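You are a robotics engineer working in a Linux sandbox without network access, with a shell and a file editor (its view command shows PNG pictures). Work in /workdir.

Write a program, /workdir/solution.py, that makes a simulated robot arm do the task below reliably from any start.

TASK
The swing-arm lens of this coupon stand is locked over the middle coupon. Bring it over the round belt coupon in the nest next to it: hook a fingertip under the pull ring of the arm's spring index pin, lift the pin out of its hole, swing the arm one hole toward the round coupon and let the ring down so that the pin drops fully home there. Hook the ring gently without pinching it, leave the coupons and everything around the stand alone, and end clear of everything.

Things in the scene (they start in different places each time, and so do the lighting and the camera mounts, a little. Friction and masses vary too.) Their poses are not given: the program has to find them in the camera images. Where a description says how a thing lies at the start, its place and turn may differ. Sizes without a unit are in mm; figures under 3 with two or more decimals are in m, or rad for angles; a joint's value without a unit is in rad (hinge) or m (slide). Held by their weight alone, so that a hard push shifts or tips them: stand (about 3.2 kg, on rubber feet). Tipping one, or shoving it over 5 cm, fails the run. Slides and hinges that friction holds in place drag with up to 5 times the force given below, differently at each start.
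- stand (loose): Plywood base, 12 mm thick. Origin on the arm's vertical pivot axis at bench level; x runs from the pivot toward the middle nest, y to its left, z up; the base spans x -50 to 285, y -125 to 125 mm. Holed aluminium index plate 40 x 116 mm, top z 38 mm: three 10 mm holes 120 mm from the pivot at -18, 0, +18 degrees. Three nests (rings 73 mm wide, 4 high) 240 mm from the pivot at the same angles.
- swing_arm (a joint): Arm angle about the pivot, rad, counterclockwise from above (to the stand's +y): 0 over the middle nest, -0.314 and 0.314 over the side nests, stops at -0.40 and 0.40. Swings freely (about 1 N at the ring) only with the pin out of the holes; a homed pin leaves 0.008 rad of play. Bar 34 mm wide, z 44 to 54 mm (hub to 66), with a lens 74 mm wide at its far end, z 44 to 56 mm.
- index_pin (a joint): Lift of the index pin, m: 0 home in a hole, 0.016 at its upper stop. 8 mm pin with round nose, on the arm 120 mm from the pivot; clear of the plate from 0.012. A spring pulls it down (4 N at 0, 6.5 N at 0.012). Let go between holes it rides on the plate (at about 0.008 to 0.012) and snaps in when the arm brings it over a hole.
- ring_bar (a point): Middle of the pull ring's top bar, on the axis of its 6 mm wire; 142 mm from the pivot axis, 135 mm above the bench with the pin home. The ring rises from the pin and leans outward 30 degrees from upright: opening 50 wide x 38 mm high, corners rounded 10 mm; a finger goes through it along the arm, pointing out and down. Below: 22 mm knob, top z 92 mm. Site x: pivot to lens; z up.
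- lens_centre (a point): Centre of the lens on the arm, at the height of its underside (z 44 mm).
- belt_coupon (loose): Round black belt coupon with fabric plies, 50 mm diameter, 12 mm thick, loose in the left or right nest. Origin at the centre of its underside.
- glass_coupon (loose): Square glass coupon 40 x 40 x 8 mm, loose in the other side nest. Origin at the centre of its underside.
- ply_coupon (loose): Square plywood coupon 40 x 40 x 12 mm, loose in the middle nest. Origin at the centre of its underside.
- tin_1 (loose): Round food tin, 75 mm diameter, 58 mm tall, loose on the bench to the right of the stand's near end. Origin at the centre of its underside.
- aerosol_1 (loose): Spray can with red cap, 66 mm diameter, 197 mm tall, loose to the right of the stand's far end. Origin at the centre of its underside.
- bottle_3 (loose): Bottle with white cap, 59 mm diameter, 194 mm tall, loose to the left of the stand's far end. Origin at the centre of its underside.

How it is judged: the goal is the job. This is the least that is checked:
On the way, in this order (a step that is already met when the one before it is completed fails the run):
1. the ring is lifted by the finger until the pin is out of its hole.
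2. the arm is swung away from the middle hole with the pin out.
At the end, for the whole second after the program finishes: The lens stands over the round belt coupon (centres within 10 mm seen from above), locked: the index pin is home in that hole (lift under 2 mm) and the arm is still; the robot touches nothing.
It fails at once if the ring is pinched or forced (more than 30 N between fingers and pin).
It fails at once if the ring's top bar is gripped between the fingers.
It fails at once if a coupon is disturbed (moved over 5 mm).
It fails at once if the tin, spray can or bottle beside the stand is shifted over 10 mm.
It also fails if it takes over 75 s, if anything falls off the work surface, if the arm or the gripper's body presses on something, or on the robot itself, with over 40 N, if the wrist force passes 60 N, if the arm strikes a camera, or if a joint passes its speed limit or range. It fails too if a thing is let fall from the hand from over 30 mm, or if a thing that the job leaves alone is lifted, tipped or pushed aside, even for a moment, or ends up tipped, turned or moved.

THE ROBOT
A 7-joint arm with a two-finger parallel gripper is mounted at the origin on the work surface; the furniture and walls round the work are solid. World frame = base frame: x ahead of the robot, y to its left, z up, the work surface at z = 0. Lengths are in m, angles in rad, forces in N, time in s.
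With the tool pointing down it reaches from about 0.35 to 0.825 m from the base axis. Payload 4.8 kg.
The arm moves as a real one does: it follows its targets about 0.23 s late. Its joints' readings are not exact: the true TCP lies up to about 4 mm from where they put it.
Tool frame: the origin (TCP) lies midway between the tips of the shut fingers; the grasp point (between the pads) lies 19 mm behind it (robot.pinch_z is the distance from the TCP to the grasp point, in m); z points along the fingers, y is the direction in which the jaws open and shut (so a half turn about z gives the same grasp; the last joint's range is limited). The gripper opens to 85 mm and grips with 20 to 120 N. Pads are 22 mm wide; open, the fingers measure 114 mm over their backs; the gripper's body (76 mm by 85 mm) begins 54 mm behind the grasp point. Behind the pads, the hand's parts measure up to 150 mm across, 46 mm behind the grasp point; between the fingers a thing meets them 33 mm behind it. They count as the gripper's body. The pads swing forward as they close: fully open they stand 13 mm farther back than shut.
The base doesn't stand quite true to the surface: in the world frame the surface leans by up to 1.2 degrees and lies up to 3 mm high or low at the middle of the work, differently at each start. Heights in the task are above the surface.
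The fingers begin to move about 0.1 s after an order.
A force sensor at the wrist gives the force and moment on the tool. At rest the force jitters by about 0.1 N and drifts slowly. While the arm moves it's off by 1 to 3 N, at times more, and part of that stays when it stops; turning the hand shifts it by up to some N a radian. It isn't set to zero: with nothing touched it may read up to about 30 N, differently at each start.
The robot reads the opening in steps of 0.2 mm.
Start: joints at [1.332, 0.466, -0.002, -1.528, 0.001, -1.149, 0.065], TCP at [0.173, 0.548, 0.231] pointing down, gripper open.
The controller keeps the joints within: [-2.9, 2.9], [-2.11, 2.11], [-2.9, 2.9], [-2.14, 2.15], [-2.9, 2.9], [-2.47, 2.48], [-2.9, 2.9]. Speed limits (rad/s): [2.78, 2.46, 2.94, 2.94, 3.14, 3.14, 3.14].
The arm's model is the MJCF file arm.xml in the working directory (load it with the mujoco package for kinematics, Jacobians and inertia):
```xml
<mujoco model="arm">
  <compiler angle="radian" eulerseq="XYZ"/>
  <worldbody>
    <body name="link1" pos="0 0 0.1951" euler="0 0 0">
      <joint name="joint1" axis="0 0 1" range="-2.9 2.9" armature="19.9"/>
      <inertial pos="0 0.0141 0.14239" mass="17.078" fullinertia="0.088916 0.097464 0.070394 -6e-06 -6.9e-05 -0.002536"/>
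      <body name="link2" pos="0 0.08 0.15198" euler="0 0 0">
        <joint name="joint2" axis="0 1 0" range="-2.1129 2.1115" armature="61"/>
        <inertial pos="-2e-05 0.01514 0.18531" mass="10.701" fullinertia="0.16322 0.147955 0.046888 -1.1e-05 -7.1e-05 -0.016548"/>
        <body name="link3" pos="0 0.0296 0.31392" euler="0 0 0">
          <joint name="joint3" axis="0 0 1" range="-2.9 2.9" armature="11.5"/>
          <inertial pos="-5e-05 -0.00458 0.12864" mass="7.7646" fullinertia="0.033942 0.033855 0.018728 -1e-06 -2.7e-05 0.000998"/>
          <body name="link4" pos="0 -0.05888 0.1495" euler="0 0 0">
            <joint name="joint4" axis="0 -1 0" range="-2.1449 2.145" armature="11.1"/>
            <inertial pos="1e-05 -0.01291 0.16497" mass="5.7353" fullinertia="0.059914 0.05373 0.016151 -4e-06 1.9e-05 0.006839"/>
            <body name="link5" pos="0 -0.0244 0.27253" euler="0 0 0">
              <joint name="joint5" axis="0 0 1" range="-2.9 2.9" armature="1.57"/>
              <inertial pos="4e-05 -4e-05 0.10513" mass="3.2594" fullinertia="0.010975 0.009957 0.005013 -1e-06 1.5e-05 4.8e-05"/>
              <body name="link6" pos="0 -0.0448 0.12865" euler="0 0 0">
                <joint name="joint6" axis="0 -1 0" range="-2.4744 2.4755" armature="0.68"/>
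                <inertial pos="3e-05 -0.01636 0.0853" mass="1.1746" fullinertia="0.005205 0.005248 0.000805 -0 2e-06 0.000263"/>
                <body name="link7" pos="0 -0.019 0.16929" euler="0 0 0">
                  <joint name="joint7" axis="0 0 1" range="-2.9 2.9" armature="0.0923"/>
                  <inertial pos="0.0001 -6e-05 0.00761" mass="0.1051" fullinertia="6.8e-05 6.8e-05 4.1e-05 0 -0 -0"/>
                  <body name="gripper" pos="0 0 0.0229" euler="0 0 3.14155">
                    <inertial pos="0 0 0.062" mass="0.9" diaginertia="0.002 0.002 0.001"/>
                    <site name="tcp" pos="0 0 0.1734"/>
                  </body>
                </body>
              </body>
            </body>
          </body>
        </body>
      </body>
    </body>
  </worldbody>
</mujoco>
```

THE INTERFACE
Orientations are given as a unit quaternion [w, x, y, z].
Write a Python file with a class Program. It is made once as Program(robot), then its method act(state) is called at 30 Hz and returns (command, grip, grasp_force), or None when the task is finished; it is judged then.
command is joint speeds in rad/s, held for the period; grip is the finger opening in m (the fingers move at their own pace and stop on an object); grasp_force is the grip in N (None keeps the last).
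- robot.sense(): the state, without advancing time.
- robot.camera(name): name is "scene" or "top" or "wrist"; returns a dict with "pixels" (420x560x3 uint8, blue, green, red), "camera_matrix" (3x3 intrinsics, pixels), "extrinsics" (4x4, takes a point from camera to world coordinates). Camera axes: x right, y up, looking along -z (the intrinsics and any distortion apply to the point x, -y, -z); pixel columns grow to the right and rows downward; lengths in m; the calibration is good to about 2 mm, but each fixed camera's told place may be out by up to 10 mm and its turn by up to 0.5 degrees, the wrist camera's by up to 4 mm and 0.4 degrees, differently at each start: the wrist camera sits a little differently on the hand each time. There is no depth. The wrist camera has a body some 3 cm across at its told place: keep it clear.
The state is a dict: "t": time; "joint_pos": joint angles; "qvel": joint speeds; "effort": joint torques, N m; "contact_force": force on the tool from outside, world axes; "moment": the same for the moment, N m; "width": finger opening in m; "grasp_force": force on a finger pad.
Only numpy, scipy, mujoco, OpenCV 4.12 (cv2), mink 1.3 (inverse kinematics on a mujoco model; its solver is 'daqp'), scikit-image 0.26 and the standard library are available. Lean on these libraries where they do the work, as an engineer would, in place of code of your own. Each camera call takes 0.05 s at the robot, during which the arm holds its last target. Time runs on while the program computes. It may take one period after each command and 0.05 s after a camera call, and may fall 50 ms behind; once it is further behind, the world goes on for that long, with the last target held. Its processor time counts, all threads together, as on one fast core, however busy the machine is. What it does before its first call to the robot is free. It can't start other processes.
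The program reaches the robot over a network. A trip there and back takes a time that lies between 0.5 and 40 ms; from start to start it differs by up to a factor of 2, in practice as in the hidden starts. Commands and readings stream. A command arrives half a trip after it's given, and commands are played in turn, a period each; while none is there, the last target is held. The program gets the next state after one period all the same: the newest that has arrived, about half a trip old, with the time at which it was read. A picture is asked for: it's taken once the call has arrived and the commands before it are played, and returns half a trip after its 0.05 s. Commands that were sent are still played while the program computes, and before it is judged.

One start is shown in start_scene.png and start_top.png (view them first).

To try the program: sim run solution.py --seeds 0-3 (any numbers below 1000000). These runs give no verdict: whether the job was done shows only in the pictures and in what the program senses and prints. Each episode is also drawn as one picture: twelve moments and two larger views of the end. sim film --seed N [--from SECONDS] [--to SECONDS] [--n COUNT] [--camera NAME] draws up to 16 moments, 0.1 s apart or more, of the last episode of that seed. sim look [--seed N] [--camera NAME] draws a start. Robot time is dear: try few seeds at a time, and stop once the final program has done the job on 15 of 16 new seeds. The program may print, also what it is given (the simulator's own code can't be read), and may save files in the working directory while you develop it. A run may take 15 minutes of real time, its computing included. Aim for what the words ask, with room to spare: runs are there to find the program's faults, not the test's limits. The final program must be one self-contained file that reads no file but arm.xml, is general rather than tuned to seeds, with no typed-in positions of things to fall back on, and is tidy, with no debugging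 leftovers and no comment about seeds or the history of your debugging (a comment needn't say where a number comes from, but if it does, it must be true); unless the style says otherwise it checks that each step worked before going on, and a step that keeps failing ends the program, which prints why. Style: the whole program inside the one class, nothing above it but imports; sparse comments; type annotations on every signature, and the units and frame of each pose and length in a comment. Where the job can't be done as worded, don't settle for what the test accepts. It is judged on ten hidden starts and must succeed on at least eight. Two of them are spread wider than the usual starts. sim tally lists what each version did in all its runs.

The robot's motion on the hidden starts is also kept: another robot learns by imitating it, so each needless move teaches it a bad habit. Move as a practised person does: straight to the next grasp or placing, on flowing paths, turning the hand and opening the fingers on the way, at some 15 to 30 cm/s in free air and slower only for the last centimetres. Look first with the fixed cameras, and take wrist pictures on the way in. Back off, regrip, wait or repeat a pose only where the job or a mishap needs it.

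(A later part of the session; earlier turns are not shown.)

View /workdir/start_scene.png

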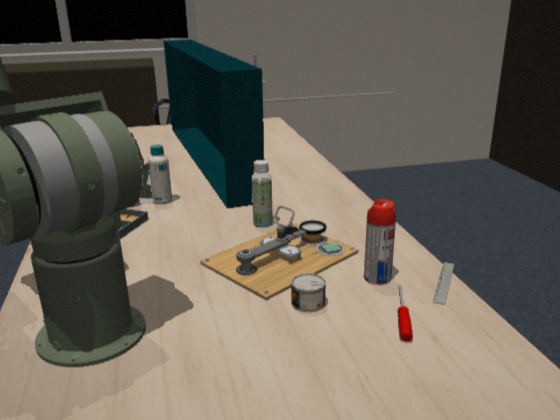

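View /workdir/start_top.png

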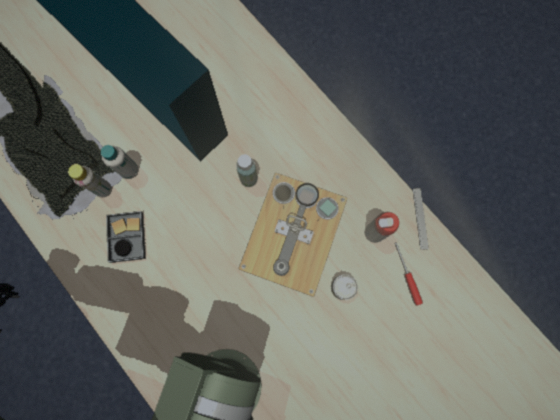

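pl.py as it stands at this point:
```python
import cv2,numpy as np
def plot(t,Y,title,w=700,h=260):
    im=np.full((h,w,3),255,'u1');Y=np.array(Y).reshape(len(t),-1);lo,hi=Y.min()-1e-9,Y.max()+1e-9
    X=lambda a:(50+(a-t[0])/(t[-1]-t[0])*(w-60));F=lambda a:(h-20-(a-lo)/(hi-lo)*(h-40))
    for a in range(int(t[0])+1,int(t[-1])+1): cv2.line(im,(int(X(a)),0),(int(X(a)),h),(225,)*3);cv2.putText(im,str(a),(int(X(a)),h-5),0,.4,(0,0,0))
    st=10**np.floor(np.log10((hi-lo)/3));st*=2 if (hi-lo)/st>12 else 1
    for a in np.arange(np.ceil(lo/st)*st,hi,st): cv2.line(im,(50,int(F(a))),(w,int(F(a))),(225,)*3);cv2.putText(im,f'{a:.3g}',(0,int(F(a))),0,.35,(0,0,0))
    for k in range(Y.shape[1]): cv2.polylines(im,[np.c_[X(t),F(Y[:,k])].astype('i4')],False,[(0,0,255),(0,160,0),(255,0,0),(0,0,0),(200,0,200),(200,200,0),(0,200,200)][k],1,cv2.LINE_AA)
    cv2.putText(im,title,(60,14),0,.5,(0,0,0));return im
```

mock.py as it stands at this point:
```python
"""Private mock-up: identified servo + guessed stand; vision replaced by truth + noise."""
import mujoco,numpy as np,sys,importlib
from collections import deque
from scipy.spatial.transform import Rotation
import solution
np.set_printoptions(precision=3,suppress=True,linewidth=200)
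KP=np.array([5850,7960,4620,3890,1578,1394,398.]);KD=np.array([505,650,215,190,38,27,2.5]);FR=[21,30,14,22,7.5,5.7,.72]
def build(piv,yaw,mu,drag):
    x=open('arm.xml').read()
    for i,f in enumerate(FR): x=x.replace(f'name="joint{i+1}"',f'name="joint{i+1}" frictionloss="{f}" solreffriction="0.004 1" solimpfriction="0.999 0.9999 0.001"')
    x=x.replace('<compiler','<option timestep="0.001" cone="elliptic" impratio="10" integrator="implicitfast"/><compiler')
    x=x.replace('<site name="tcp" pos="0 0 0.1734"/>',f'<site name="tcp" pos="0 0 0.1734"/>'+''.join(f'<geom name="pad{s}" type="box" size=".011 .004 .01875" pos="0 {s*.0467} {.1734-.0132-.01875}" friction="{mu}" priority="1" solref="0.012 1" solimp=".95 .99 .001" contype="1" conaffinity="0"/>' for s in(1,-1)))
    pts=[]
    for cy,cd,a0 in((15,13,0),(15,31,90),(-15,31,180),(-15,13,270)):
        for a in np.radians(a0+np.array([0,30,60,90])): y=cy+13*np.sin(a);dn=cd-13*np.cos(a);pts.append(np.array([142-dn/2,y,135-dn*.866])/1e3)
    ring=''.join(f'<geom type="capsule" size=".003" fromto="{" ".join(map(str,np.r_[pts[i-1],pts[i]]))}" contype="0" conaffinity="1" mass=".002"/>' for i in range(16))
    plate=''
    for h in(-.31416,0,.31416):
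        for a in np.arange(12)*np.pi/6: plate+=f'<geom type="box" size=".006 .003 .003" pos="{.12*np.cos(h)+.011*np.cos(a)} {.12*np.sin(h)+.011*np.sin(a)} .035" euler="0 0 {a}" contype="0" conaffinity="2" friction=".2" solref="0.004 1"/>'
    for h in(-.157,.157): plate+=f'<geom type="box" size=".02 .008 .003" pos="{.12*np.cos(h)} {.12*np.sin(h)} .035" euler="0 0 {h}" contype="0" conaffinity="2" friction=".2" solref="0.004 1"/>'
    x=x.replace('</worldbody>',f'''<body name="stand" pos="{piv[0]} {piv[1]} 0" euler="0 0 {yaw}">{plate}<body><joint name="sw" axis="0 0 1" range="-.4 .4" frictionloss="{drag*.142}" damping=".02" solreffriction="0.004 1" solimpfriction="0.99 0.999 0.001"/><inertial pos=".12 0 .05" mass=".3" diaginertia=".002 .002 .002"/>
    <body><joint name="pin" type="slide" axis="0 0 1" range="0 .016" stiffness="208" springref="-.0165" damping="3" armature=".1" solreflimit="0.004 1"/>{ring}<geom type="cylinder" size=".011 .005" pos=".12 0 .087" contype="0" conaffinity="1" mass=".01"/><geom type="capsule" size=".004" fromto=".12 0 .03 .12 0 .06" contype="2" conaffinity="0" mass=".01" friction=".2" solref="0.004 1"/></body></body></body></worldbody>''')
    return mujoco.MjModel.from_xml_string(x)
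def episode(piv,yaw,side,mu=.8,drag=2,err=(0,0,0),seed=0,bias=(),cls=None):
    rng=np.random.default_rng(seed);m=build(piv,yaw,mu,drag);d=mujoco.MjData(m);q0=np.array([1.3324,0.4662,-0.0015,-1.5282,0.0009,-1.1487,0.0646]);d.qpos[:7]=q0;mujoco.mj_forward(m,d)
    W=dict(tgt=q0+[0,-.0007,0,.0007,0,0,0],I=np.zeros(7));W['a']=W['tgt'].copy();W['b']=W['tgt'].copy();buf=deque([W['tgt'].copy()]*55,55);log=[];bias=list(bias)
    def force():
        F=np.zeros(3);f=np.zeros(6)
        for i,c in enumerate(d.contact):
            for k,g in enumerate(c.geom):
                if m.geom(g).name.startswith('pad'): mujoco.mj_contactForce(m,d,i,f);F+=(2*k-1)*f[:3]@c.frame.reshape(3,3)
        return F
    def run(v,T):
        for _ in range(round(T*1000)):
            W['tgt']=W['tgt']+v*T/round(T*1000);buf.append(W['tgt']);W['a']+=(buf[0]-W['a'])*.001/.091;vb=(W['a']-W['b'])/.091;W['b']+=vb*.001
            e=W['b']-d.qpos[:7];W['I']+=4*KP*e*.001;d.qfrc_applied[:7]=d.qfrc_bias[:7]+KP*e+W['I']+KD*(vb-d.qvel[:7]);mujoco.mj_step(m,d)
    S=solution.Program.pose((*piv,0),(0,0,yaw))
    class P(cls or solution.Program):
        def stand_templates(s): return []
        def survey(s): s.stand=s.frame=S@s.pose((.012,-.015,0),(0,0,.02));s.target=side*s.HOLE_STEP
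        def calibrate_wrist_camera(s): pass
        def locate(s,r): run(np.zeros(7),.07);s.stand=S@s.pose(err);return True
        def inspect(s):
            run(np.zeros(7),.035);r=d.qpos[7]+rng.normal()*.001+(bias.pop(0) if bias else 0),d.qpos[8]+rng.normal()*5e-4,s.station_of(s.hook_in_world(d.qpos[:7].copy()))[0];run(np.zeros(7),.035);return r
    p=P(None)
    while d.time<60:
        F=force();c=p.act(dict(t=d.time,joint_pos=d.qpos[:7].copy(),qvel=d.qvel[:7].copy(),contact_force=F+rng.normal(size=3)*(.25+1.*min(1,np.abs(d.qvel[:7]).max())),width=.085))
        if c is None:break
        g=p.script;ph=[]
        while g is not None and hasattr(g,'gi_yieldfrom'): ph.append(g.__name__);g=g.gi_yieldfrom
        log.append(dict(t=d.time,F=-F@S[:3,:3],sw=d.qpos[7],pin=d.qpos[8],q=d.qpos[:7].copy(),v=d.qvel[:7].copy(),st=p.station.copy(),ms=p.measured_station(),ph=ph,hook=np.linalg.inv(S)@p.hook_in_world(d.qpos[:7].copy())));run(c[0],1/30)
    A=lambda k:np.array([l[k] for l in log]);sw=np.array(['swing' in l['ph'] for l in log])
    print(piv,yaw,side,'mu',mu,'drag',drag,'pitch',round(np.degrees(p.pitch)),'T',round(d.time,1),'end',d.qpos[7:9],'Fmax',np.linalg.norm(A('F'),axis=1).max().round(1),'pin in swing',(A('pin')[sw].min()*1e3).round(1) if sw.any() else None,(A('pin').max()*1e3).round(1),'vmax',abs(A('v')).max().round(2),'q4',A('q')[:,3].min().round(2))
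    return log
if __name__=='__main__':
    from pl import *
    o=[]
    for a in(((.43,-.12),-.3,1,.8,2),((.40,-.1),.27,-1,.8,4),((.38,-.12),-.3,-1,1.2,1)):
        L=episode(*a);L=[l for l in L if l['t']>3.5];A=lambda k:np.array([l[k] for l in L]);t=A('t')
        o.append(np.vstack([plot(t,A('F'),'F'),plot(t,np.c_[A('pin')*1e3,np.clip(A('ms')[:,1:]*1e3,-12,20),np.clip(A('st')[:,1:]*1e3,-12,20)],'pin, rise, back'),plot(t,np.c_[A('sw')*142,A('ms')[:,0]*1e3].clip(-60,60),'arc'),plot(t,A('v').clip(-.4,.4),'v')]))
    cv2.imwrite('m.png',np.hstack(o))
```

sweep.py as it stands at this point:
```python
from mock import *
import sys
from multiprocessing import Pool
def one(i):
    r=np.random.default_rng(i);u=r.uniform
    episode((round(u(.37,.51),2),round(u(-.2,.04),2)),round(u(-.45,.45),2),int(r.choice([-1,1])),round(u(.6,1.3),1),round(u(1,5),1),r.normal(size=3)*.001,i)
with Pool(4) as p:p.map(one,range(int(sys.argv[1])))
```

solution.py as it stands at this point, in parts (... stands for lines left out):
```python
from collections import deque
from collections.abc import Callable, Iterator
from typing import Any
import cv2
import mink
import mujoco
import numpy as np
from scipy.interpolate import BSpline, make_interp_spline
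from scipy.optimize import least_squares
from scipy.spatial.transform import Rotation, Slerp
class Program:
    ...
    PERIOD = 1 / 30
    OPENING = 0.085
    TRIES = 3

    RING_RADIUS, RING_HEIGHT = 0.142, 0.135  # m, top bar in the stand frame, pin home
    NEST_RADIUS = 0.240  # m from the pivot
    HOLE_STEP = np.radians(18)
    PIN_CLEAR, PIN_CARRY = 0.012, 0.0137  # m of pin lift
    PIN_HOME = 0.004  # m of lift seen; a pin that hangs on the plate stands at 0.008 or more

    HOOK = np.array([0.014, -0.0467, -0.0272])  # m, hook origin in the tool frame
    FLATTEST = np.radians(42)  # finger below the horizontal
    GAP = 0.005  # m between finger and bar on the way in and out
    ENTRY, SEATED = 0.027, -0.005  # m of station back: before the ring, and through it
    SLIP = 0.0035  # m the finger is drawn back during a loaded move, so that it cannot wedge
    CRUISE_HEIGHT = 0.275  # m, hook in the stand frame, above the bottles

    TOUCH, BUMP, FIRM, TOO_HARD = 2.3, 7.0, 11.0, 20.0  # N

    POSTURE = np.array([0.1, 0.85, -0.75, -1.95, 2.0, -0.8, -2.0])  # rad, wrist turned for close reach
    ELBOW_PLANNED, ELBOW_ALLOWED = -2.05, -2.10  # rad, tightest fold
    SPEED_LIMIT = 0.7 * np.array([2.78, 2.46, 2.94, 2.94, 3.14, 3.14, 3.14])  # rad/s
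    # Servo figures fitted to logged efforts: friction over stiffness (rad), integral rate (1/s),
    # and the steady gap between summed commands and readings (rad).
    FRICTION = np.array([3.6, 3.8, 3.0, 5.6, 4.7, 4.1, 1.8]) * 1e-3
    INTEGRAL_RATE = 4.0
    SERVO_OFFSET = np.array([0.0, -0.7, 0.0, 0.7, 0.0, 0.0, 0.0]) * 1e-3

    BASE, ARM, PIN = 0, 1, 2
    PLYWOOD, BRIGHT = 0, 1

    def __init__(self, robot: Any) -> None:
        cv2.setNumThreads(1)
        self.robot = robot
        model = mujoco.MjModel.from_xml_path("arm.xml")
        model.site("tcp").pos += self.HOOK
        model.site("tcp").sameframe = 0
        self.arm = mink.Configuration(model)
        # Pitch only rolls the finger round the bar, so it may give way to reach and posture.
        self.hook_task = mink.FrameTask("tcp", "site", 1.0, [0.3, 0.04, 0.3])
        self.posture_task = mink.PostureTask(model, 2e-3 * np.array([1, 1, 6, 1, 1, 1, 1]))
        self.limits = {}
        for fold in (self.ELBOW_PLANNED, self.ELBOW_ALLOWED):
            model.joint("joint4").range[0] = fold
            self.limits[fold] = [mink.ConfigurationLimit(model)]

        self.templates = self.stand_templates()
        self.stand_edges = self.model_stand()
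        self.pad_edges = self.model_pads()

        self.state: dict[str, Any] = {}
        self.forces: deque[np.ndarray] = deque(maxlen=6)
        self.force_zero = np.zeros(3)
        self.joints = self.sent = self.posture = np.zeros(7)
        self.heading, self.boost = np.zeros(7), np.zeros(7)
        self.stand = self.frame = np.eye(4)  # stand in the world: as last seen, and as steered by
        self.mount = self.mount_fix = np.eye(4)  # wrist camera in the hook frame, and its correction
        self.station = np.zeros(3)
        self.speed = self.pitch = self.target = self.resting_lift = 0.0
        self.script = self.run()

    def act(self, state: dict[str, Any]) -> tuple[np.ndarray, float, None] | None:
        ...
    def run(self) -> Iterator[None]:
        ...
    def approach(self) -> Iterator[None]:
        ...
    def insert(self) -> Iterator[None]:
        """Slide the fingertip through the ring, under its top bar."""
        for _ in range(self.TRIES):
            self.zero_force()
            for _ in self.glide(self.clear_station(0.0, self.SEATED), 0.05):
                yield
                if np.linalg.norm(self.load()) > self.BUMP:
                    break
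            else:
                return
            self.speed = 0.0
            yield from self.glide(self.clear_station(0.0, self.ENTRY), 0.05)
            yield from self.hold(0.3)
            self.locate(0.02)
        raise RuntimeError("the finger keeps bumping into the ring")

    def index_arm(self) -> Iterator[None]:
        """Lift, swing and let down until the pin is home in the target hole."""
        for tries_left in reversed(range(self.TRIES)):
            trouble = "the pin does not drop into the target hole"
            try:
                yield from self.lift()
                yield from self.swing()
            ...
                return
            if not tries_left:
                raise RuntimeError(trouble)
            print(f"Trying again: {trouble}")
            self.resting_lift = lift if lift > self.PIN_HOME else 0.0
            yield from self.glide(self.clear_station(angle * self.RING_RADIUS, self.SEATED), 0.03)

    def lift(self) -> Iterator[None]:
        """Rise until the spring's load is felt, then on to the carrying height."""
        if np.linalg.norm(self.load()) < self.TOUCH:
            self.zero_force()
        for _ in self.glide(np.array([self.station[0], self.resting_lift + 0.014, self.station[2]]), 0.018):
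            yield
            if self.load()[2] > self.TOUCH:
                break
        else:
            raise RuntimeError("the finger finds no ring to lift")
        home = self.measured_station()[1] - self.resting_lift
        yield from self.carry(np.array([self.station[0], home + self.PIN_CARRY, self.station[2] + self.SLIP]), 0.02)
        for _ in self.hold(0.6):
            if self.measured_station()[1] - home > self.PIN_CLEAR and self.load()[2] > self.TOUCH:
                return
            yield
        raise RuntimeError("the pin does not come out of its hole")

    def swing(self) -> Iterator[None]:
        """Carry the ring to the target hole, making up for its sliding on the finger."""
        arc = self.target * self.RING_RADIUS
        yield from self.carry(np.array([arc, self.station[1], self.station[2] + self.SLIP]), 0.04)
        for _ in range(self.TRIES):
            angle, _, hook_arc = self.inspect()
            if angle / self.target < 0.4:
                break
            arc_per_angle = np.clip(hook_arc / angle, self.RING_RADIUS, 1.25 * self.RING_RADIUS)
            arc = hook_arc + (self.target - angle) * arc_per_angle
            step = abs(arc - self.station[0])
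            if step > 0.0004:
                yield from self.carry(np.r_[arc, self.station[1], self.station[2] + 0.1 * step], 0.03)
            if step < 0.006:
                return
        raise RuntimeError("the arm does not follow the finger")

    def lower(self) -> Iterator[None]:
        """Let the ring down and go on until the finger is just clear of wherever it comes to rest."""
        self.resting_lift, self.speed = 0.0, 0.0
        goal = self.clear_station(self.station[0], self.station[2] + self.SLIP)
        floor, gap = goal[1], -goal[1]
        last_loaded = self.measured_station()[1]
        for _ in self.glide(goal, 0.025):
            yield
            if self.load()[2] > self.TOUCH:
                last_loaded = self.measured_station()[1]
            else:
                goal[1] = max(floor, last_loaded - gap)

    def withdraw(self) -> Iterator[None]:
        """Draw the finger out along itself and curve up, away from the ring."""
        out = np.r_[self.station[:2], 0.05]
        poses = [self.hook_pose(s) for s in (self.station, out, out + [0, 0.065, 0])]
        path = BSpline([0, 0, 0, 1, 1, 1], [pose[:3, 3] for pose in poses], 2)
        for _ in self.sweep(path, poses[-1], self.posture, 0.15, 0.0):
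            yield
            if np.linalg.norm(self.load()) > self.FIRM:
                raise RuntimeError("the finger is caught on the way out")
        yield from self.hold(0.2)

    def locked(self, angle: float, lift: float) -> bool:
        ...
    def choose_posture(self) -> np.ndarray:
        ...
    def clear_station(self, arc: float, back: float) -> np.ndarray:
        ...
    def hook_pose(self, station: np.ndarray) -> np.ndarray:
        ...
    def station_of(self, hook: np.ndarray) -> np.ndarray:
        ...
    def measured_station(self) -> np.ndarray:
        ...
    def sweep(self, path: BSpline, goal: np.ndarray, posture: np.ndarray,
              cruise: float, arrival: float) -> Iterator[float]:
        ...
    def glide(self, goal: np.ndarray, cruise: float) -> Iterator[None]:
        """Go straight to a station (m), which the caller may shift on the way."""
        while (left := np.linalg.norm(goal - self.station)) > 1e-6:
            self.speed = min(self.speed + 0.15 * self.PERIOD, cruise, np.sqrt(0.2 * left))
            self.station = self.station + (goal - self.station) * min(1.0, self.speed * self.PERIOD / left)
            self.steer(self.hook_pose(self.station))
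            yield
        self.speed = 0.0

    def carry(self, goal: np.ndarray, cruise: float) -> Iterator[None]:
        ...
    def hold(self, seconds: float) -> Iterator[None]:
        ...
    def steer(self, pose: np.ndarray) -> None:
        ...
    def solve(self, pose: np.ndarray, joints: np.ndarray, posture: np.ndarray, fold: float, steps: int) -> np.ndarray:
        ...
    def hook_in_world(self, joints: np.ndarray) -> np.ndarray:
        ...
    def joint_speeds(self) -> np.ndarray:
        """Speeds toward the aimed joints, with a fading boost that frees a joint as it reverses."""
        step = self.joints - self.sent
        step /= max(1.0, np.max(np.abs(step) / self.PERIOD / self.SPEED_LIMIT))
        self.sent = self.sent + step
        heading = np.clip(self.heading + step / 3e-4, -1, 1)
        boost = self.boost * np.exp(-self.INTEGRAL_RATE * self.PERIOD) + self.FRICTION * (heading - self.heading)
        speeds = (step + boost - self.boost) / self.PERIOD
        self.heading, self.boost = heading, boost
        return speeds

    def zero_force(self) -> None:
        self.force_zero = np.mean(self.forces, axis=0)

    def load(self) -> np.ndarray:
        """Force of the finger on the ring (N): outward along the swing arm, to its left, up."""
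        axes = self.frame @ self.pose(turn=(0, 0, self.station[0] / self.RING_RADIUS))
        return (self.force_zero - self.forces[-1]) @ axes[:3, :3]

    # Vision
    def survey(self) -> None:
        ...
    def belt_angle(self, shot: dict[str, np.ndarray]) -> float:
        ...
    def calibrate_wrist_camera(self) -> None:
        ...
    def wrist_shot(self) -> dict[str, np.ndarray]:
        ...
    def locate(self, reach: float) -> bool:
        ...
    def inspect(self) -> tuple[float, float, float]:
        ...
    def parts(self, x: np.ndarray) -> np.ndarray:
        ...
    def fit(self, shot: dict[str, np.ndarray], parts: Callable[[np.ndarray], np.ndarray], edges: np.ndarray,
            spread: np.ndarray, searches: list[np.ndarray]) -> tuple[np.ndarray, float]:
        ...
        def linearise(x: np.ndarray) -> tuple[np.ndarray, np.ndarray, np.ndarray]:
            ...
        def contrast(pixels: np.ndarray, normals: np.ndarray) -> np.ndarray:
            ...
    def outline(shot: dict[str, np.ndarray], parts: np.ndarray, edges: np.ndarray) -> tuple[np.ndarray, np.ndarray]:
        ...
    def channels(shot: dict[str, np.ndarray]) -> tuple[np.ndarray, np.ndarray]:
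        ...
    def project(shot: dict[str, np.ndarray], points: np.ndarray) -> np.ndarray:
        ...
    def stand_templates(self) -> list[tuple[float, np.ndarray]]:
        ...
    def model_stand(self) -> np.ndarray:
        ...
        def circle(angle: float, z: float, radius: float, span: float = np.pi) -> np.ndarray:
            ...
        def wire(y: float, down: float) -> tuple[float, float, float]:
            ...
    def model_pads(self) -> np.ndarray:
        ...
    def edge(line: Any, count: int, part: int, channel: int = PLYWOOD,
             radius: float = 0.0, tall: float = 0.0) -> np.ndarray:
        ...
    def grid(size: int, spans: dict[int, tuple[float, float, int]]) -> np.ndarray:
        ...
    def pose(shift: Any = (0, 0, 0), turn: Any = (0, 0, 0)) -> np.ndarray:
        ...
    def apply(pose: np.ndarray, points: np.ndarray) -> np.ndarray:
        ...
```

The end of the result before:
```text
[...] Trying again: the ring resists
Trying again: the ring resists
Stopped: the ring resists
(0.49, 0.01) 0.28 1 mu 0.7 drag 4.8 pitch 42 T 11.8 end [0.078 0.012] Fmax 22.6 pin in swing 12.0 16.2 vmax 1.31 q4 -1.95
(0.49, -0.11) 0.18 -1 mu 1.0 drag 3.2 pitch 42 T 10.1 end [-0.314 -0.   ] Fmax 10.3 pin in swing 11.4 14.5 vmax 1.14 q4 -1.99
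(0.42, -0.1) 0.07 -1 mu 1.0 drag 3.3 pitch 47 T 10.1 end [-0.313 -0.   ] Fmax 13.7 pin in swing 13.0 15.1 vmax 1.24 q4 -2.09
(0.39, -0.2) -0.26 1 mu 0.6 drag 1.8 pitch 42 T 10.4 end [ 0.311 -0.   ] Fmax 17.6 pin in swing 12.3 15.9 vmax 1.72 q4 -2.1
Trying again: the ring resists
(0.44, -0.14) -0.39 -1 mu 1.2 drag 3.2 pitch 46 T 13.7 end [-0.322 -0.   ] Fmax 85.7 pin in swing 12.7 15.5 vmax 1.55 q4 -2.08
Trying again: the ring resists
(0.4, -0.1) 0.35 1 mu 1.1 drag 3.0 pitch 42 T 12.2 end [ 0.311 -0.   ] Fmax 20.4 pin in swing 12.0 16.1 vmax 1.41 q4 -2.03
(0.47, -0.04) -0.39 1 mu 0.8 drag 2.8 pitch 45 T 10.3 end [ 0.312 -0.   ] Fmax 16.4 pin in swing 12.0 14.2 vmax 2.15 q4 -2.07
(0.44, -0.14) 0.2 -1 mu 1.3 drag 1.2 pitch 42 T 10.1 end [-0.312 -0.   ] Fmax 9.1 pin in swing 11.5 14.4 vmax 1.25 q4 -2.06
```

```bash
cd /workdir; cat > case.py <<'E'
from mock import *
from pl import *
o=[]
for i in map(int,sys.argv[1:]):
    r=np.random.default_rng(i);u=r.uniform
    L=episode((round(u(.37,.51),2),round(u(-.2,.04),2)),round(u(-.45,.45),2),int(r.choice([-1,1])),round(u(.6,1.3),1),round(u(1,5),1),r.normal(size=3)*.001,i)
    L=[l for l in L if 4.3<l['t']<10.5];A=lambda k:np.array([l[k] for l in L]);t=A('t')
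    o.append(np.vstack([plot(t,A('F').clip(-30,30),'F'),plot(t,np.c_[A('pin')*1e3,np.clip(A('ms')[:,1:]*1e3,-12,20),np.clip(A('st')[:,1:]*1e3,-12,20)],'pin, rise, back',h=360),plot(t,np.c_[A('sw')*142,A('ms')[:,0]*1e3].clip(-60,60),'arc'),plot(t,A('v').clip(-.3,.3),'v')]))
cv2.imwrite('m.png',np.hstack(o))
E
sed -i 's/    episode((round/    print(i,end=" ");episode((round/; s/with Pool(4) as p:p.map(one,range(int(sys.argv\[1\])))/def cap(i):\n    import io,contextlib\n    b=io.StringIO()\n    with contextlib.redirect_stdout(b): one(i)\n    return b.getvalue().replace("Done: the lens is locked over the belt coupon.\\n","").strip().replace("\\n"," | ")\nwith Pool(4) as p:print("\\n".join(p.map(cap,range(int(sys.argv[1])))))/' sweep.py; OMP_NUM_THREADS=1 python sweep.py 40 | grep -E "Trying|Stopped" | cut -c1-230
```

```text
3 Trying again: the ring resists | Trying again: the ring resists | (0.38, -0.14) 0.27 1 mu 0.7 drag 2.7 pitch 42 T 15.2 end [ 0.32 -0.  ] Fmax 21.0 pin in swing 11.7 15.7 vmax 1.44 q4 -2.04
4 Trying again: the pin does not drop into the target hole | (0.5, -0.08) 0.43 1 mu 1.0 drag 2.5 pitch 42 T 11.7 end [ 0.306 -0.   ] Fmax 61.6 pin in swing 12.1 16.0 vmax 1.09 q4 -1.84
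5 Trying again: the ring resists | (0.48, -0.01) 0.01 1 mu 0.6 drag 2.5 pitch 42 T 12.2 end [ 0.308 -0.   ] Fmax 20.8 pin in swing 12.1 16.1 vmax 1.69 q4 -2.05
6 Trying again: the ring resists | Trying again: the ring resists | Stopped: the ring resists | (0.45, -0.12) -0.12 1 mu 1.3 drag 3.5 pitch 42 T 12.4 end [0.103 0.012] Fmax 48.1 pin in swing 12.0 16.4 vmax 1.5 q4 -2.05
7 Trying again: the ring resists | Trying again: the ring resists | (0.46, 0.02) 0.25 1 mu 0.8 drag 4.5 pitch 42 T 14.4 end [ 0.309 -0.   ] Fmax 22.8 pin in swing 11.5 16.1 vmax 1.56 q4 -2.05
8 Trying again: the pin does not drop into the target hole | Stopped: the finger is caught on the way out | (0.42, 0.04) -0.16 1 mu 1.2 drag 2.6 pitch 51 T 9.3 end [ 0.319 -0.   ] Fmax 83.4 pin in swing 12.7 14.6 vmax 1.83 q4 -2.0
11 Trying again: the pin does not drop into the target hole | (0.39, -0.08) 0.09 1 mu 0.7 drag 4.7 pitch 47 T 12.6 end [ 0.306 -0.   ] Fmax 26.7 pin in swing 7.2 14.6 vmax 1.49 q4 -2.09
13 Trying again: the ring resists | Trying again: the ring resists | Stopped: the ring resists | (0.49, 0.01) 0.28 1 mu 0.7 drag 4.8 pitch 42 T 11.8 end [0.078 0.012] Fmax 22.6 pin in swing 12.0 16.2 vmax 1.31 q4 -1.95
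15 Trying again: the ring resists | (0.47, -0.0) -0.14 -1 mu 1.0 drag 1.6 pitch 45 T 12.8 end [-0.316 -0.   ] Fmax 82.4 pin in swing 12.4 16.0 vmax 1.72 q4 -2.08
18 Trying again: the ring resists | Trying again: the ring resists | Stopped: the ring resists | (0.43, -0.03) -0.2 -1 mu 1.3 drag 3.3 pitch 50 T 12.4 end [-0.008 -0.   ] Fmax 82.2 pin in swing 12.6 15.0 vmax 1.56 q4 -2.04
20 Trying again: the ring resists | Trying again: the ring resists | Stopped: the ring resists | (0.41, -0.09) -0.34 -1 mu 0.9 drag 1.3 pitch 52 T 14.8 end [-0.008 -0.   ] Fmax 47.8 pin in swing 12.1 14.3 vmax 1.51 q4 -2.04
23 Trying again: the ring resists | Trying again: the ring resists | Stopped: the ring resists | (0.47, -0.05) -0.33 1 mu 1.1 drag 4.4 pitch 44 T 12.4 end [0.1   0.012] Fmax 33.6 pin in swing 12.6 16.3 vmax 2.01 q4 -2.07
26 Trying again: the ring resists | (0.44, -0.14) -0.39 -1 mu 1.2 drag 3.2 pitch 46 T 13.7 end [-0.322 -0.   ] Fmax 85.7 pin in swing 12.7 15.5 vmax 1.55 q4 -2.08
27 Trying again: the ring resists | Trying again: the ring resists | Stopped: the ring resists | (0.47, -0.12) -0.34 1 mu 1.3 drag 4.2 pitch 42 T 13.0 end [0.105 0.012] Fmax 29.5 pin in swing 12.0 16.2 vmax 1.77 q4 -2.07
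28 Trying again: the ring resists | Trying again: the pin does not drop into the target hole | (0.49, 0.01) 0.24 1 mu 0.6 drag 2.3 pitch 42 T 13.9 end [ 0.306 -0.   ] Fmax 20.7 pin in swing 5.9 15.9 vmax 1.34 q4 -1.97
32 Trying again: the ring resists | Trying again: the ring resists | (0.39, -0.06) -0.11 -1 mu 1.1 drag 4.9 pitch 55 T 16.0 end [-0.311 -0.   ] Fmax 29.2 pin in swing 12.1 15.9 vmax 1.34 q4 -2.07
36 Trying again: the ring resists | (0.4, -0.1) 0.35 1 mu 1.1 drag 3.0 pitch 42 T 12.2 end [ 0.311 -0.   ] Fmax 20.4 pin in swing 12.0 16.1 vmax 1.41 q4 -2.03
39 Trying again: the ring resists | (0.44, -0.07) -0.33 -1 mu 1.0 drag 4.2 pitch 48 T 13.6 end [-0.313 -0.   ] Fmax 78.3 pin in swing 12.4 14.8 vmax 1.64 q4 -2.1
```

```bash
cd /workdir; python case.py 6 13 20 >/dev/null; cp m.png n.png; python case.py 8 15 11 >/dev/null
```

View /workdir/n.png

View /workdir/m.png

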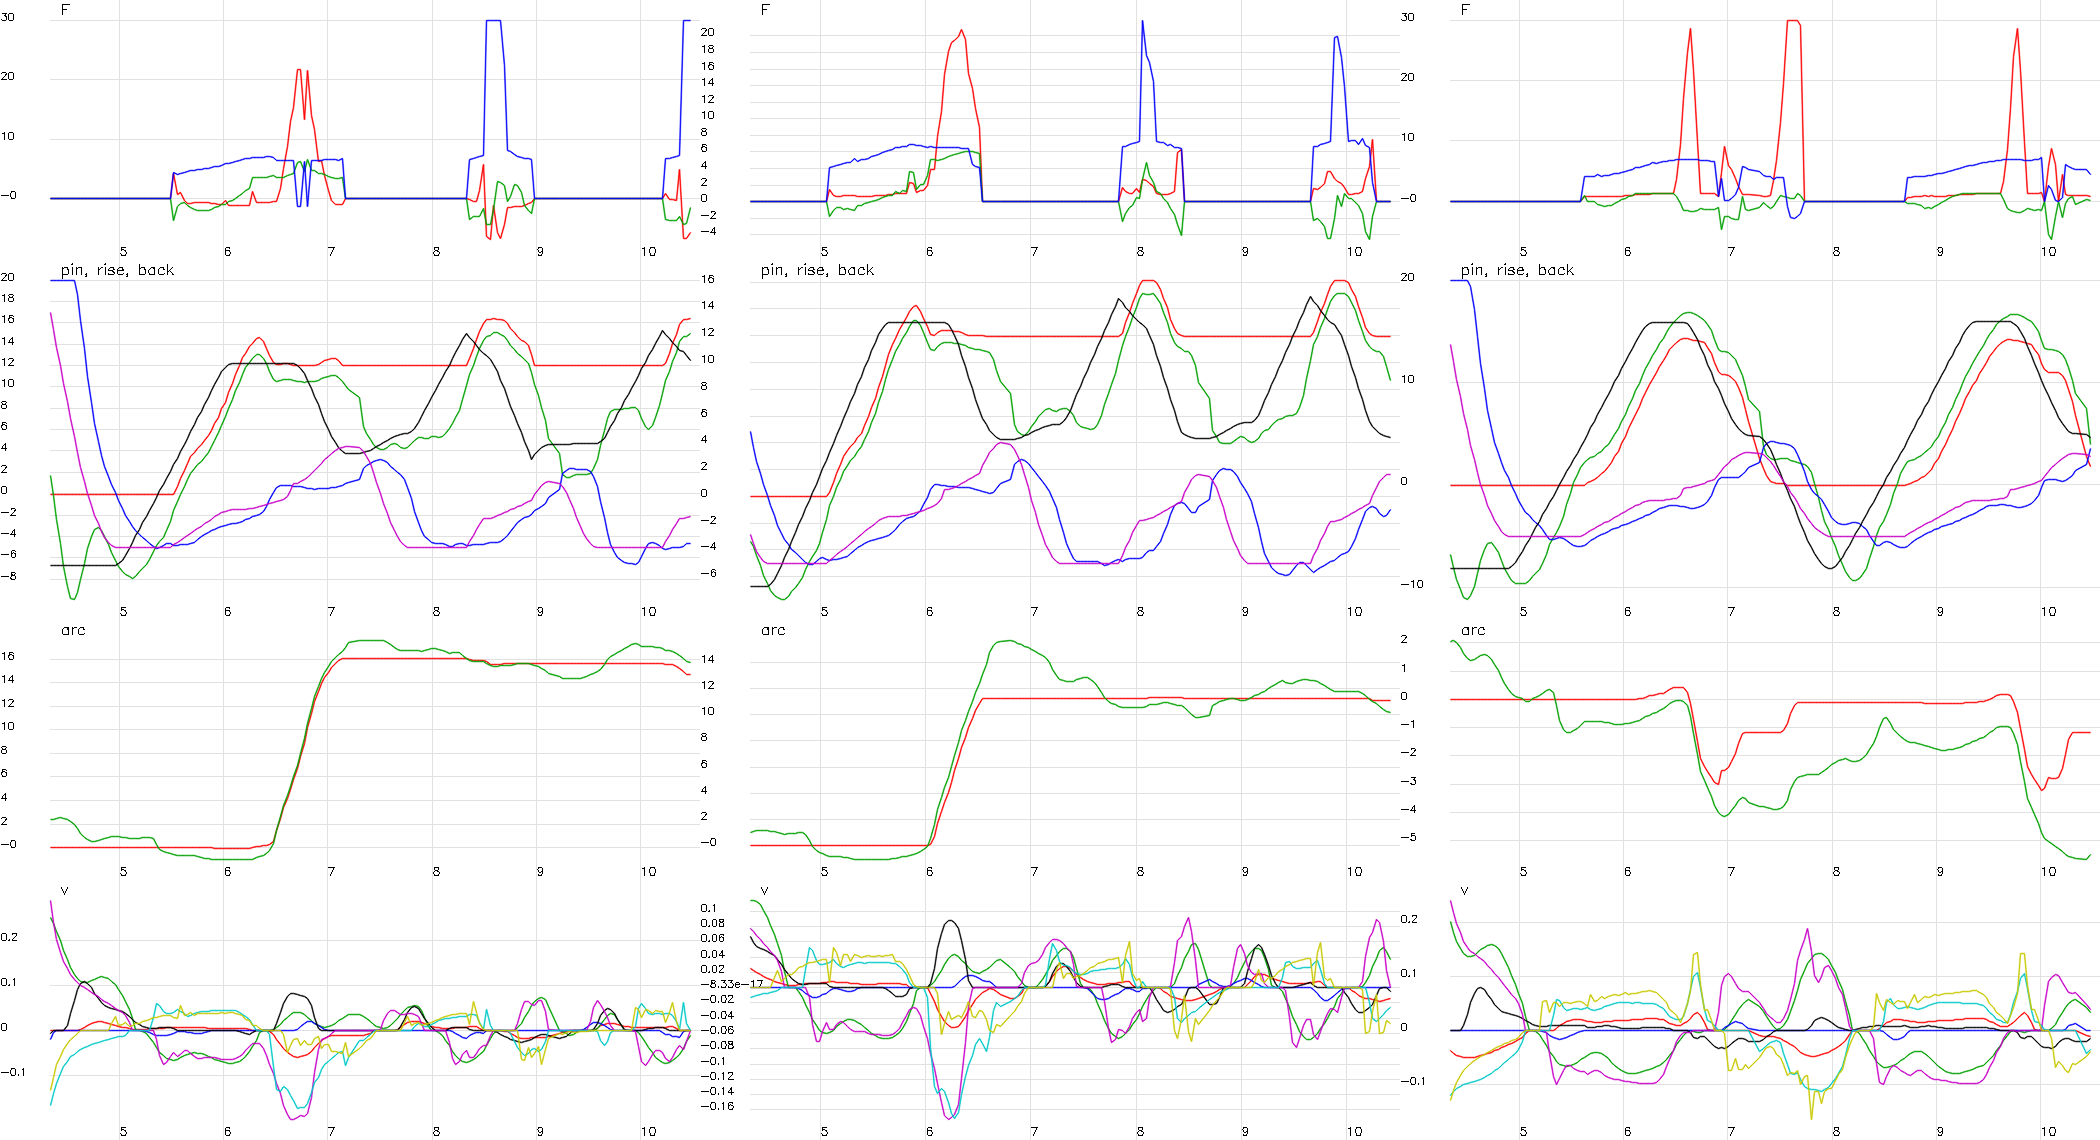

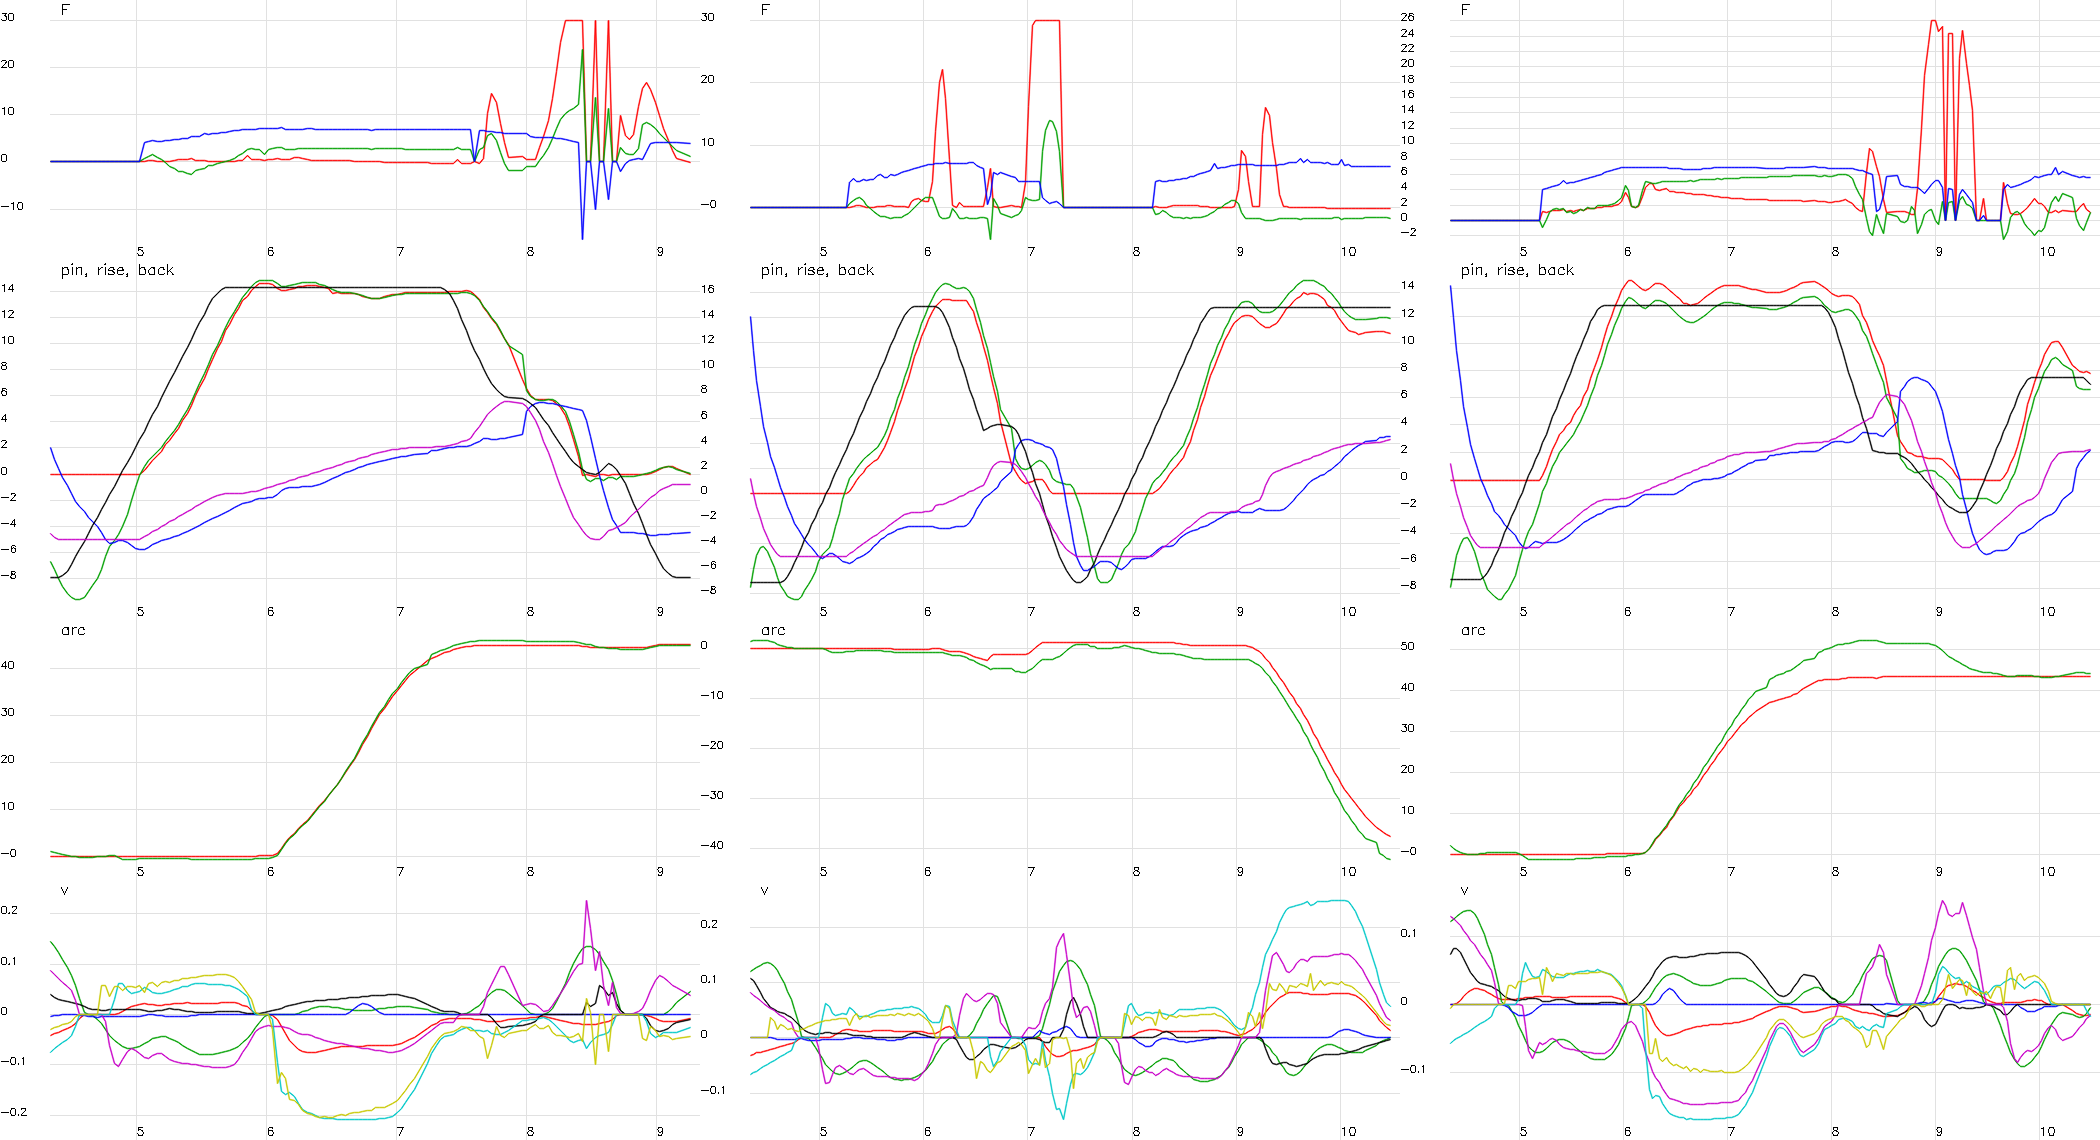

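```bash
cd /workdir; python - <<'E'
s=open('solution.py').read()
def rep(a,b):
    global s
    assert s.count(a)==1,a
    s=s.replace(a,b)
def between(a,b,new):
    global s
    i=s.index(a);j=s.index(b,i);s=s[:i]+new+s[j:]
between('    def lift(','    def swing(','''    def lift(self) -> Iterator[None]:
        """Raise the ring to the carrying height, measured from where the homed ring is felt."""
        if not self.resting_lift:
            if np.linalg.norm(self.load()) < self.TOUCH:
                self.zero_force()
            for _ in self.glide(np.array([self.station[0], 0.014, self.station[2]]), 0.018):
                yield
                if self.load()[2] > self.TOUCH:
                    break
            else:
                raise RuntimeError("the finger finds no ring to lift")
            self.touch = self.measured_station()[1]
        yield from self.carry(np.array([self.station[0], self.touch + self.PIN_CARRY, self.station[2] + self.SLIP / 2]), 0.02)
        for _ in self.hold(0.6):
            if self.measured_station()[1] - self.touch > self.PIN_CLEAR and self.load()[2] > self.TOUCH:
                return
            yield
        raise RuntimeError("the pin does not come out of its hole")

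''')
between('        self.resting_lift, self.speed = 0.0, 0.0','    def withdraw(','''        self.speed = 0.0
        gap = self.GAP / np.cos(self.pitch)
        goal = np.array([self.station[0], self.touch - gap, self.station[2] + self.SLIP])
        last_loaded = self.measured_station()[1]
        for _ in self.glide(goal, 0.025):
            yield
            if self.load()[2] > self.TOUCH:
                last_loaded = self.measured_station()[1]
            goal[1] = self.touch - gap
            if max(self.load(age)[2] for age in range(3)) < self.TOUCH:
                goal[1] = min(self.station[1], max(last_loaded, self.touch) - gap)

''')
rep("def load(self) ->","def load(self, age: int = 0) ->")
rep("self.forces[-1])","self.forces[-1 - age])")
rep("self.target = self.resting_lift = 0.0","self.target = 0.0\n        self.touch = self.resting_lift = 0.0  # m: rise at which the homed ring is met; lift of the free pin")
rep("SLIP = 0.0035","SLIP = 0.004")
rep("self.speed = min(self.speed + 0.15 * self.PERIOD, cruise, np.sqrt(0.2 * left))","self.speed = min(self.GROW * self.speed + self.V0, self.speed + 0.15 * self.PERIOD, cruise, np.sqrt(self.DEC * left))")
rep("step / 3e-4","step / self.DAHL")
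rep("    BASE, ARM, PIN = 0, 1, 2","    GROW, V0, DEC, DAHL = 1.3, 0.005, 0.2, 3e-4\n    BASE, ARM, PIN = 0, 1, 2")
open('solution.py','w').write(s)

s=open('mock.py').read()
rep('''euler="0 0 {yaw}">{plate}<body>''','''euler="0 0 {yaw}">{plate}<body>''')
rep('''<body><joint name="pin"''','''<body><joint name="pin"''')
rep('''{ring}<geom type="cylinder" size=".011 .005" pos=".12 0 .087" contype="0" conaffinity="1" mass=".01"/>''','''<body><joint type="slide" axis="1 0 0" stiffness="8000" damping="80" armature=".3"/>{ring}<geom type="cylinder" size=".011 .005" pos=".12 0 .087" contype="0" conaffinity="1" mass=".01"/></body>''')
rep('''pos="{.12*np.cos(h)} {.12*np.sin(h)} .035"''','''pos="{.12*np.cos(h)} {.12*np.sin(h)} .03499"''')
rep("    return log\n","    episode.stats=[np.linalg.norm(A('F'),axis=1).max(),A('pin')[sw].min()*1e3,A('pin').max()*1e3,d.time,d.qpos[8]*1e3,(np.maximum.accumulate(A('ms')[A('F')[:,2]>2,2])-A('ms')[A('F')[:,2]>2,2]).max()*1e3]\n    return log\n")
open('mock.py','w').write(s)
E
cat > tune.py <<'E'
from mock import *
import io,contextlib
from multiprocessing import Pool
def one(a):
    i,kw=a;r=np.random.default_rng(i);u=r.uniform;b=io.StringIO()
    kw=dict(kw);kw['FRICTION']=solution.Program.FRICTION*kw.pop('g',1)
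    with contextlib.redirect_stdout(b): episode((round(u(.37,.51),2),round(u(-.2,.04),2)),round(u(-.45,.45),2),int(r.choice([-1,1])),round(u(.6,1.3),1),round(u(1,5),1),r.normal(size=3)*.001,i,cls=type('X',(solution.Program,),kw))
    return episode.stats+[b.getvalue().count('Trying'),'Done' in b.getvalue()]
with Pool(4) as p:
  for kw in eval(sys.argv[1]):
    R=np.array(p.map(one,[(i,kw) for i in range(int(sys.argv[2]))]),float)
    print(kw,'F mean/max %.1f %.1f'%(R[:,0].mean(),R[:,0].max()),'pinmin %.1f %.1f'%(R[:,1].mean(),R[:,1].min()),'pinmax %.1f %.1f'%(R[:,2].mean(),R[:,2].max()),'T %.1f'%np.median(R[:,3]),'out %.2f'%np.median(R[:,5]),'retries',np.nonzero(R[:,6])[0],'failed',np.nonzero(R[:,7]==0)[0],flush=True)
E
OMP_NUM_THREADS=1 python tune.py "[{},dict(DAHL=5e-5),dict(DAHL=5e-5,V0=.0004),dict(DAHL=5e-5,V0=.0004,g=1.1),dict(DAHL=5e-5,V0=.0004,DEC=.1),dict(DAHL=2e-5,V0=.0002),dict(DAHL=1e-4,V0=.0008,GROW=1.2),dict(g=1.2),dict(g=0)]" 32
```

```text
{} F mean/max 9.2 18.6 pinmin 12.3 11.5 pinmax 14.7 16.1 T 10.3 out 0.71 retries [13] failed []
{'DAHL': 5e-05} F mean/max 9.8 15.6 pinmin 12.2 11.7 pinmax 14.6 15.4 T 10.3 out 0.92 retries [] failed []
{'DAHL': 5e-05, 'V0': 0.0004} F mean/max 9.4 21.5 pinmin 12.2 11.5 pinmax 14.5 16.2 T 11.0 out 0.55 retries [26] failed []
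{'DAHL': 5e-05, 'V0': 0.0004, 'g': 1.1} F mean/max 9.2 12.6 pinmin 12.1 11.4 pinmax 14.5 15.4 T 11.0 out 0.51 retries [26] failed []
{'DAHL': 5e-05, 'V0': 0.0004, 'DEC': 0.1} F mean/max 9.3 13.2 pinmin 12.3 11.8 pinmax 14.3 15.1 T 11.7 out 0.68 retries [] failed []
{'DAHL': 2e-05, 'V0': 0.0002} F mean/max 9.0 12.0 pinmin 12.3 11.7 pinmax 14.4 15.1 T 11.3 out 0.60 retries [] failed []
{'DAHL': 0.0001, 'V0': 0.0008, 'GROW': 1.2} F mean/max 9.1 13.1 pinmin 12.2 11.6 pinmax 14.5 15.4 T 10.9 out 0.62 retries [] failed []
{'g': 1.2} F mean/max 9.3 18.2 pinmin 12.1 11.4 pinmax 14.8 15.7 T 10.3 out 0.69 retries [11 13] failed []
{'g': 0} F mean/max 16.1 22.3 pinmin 12.6 11.7 pinmax 16.0 16.2 T 10.3 out 2.16 retries [ 0 12] failed []
```

```bash
cd /workdir; python - <<'E'
s=open('solution.py').read()
def rep(a,b):
    global s
    assert s.count(a)==1,a
    s=s.replace(a,b)
rep("    GROW, V0, DEC, DAHL = 1.3, 0.005, 0.2, 3e-4\n","")
rep("            self.speed = min(self.GROW * self.speed + self.V0, self.speed + 0.15 * self.PERIOD, cruise, np.sqrt(self.DEC * left))",
"            # A soft start gives reversing joints time to break free together.\n            self.speed = min(1.2 * self.speed + 0.0008, cruise, np.sqrt(0.2 * left))")
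rep("step / self.DAHL","step / 1e-4")
rep("0.012, 0.0137","0.012, 0.014")
open('solution.py','w').write(s)
E
cat > faults.py <<'E'
from mock import *
for b in([.02],[-.025],[.05],[-.05],[.1,0],[.05,0,0,.05]): print('bias',b);episode((.43,-.12),-.1,1,1.,4,bias=b)
for e in((0,0,.005),(0,0,-.005),(0.004,0,.006),(-.005,0,-.006),(0,.01,0),(0,.022,0),(0,0,.014),(-.04,0,.03)): print('err',e);episode((.43,-.12),-.1,-1,1.,3,err=e)
print('jammed');episode((.43,-.12),-.1,-1,1.,40)
E
OMP_NUM_THREADS=1 python faults.py; OMP_NUM_THREADS=1 python tune.py "[{}]" 120
```

```text
bias [0.02]
Trying again: the pin does not drop into the target hole
Done: the lens is locked over the belt coupon.
(0.43, -0.12) -0.1 1 mu 1.0 drag 4 pitch 42 T 14.0 end [ 0.306 -0.   ] Fmax 8.5 pin in swing 12.5 15.4 vmax 1.6 q4 -2.09
bias [-0.025]
Done: the lens is locked over the belt coupon.
(0.43, -0.12) -0.1 1 mu 1.0 drag 4 pitch 42 T 11.7 end [ 0.316 -0.   ] Fmax 9.6 pin in swing 12.6 14.8 vmax 1.6 q4 -2.09
bias [0.05]
Trying again: the pin does not drop into the target hole
Done: the lens is locked over the belt coupon.
(0.43, -0.12) -0.1 1 mu 1.0 drag 4 pitch 42 T 14.3 end [ 0.308 -0.   ] Fmax 9.5 pin in swing 12.5 15.5 vmax 1.6 q4 -2.09
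bias [-0.05]
Done: the lens is locked over the belt coupon.
(0.43, -0.12) -0.1 1 mu 1.0 drag 4 pitch 42 T 12.3 end [ 0.317 -0.   ] Fmax 10.4 pin in swing 12.6 14.9 vmax 1.6 q4 -2.09
bias [0.1, 0]
Done: the lens is locked over the belt coupon.
(0.43, -0.12) -0.1 1 mu 1.0 drag 4 pitch 42 T 12.2 end [ 0.319 -0.   ] Fmax 9.7 pin in swing 12.6 15.0 vmax 1.6 q4 -2.09
bias [0.05, 0, 0, 0.05]
Trying again: the pin does not drop into the target hole
Trying again: the pin does not drop into the target hole
Done: the lens is locked over the belt coupon.
(0.43, -0.12) -0.1 1 mu 1.0 drag 4 pitch 42 T 18.9 end [ 0.313 -0.   ] Fmax 9.5 pin in swing 12.5 15.5 vmax 1.6 q4 -2.09
err (0, 0, 0.005)
Done: the lens is locked over the belt coupon.
(0.43, -0.12) -0.1 -1 mu 1.0 drag 3 pitch 46 T 10.8 end [-0.316 -0.   ] Fmax 8.6 pin in swing 12.6 15.0 vmax 1.27 q4 -2.1
err (0, 0, -0.005)
Done: the lens is locked over the belt coupon.
(0.43, -0.12) -0.1 -1 mu 1.0 drag 3 pitch 46 T 11.3 end [-0.315 -0.   ] Fmax 8.2 pin in swing 12.0 14.5 vmax 1.27 q4 -2.1
err (0.004, 0, 0.006)
Stopped: the finger keeps bumping into the ring
(0.43, -0.12) -0.1 -1 mu 1.0 drag 3 pitch 46 T 9.7 end [-0.008 -0.   ] Fmax 198.6 pin in swing None 7.6 vmax 1.27 q4 -2.01
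{} F mean/max 8.8 13.1 pinmin 12.4 10.9 pinmax 14.8 15.7 T 10.8 out 0.53 retries [] failed []
Traceback (most recent call last):
  File "/workdir/faults.py", line 3, in <module>
    for e in((0,0,.005),(0,0,-.005),(0.004,0,.006),(-.005,0,-.006),(0,.01,0),(0,.022,0),(0,0,.014),(-.04,0,.03)): print('err',e);episode((.43,-.12),-.1,-1,1.,3,err=e)
                                                                                                                                 ~~~~~~~^^^^^^^^^^^^^^^^^^^^^^^^^^^^^^
  File "/workdir/mock.py", line 54, in episode
    episode.stats=[np.linalg.norm(A('F'),axis=1).max(),A('pin')[sw].min()*1e3,A('pin').max()*1e3,d.time,d.qpos[8]*1e3,(np.maximum.accumulate(A('ms')[A('F')[:,2]>2,2])-A('ms')[A('F')[:,2]>2,2]).max()*1e3]
                                                       ~~~~~~~~~~~~~~~~^^
ValueError: zero-size array to reduction operation minimum which has no identity
```

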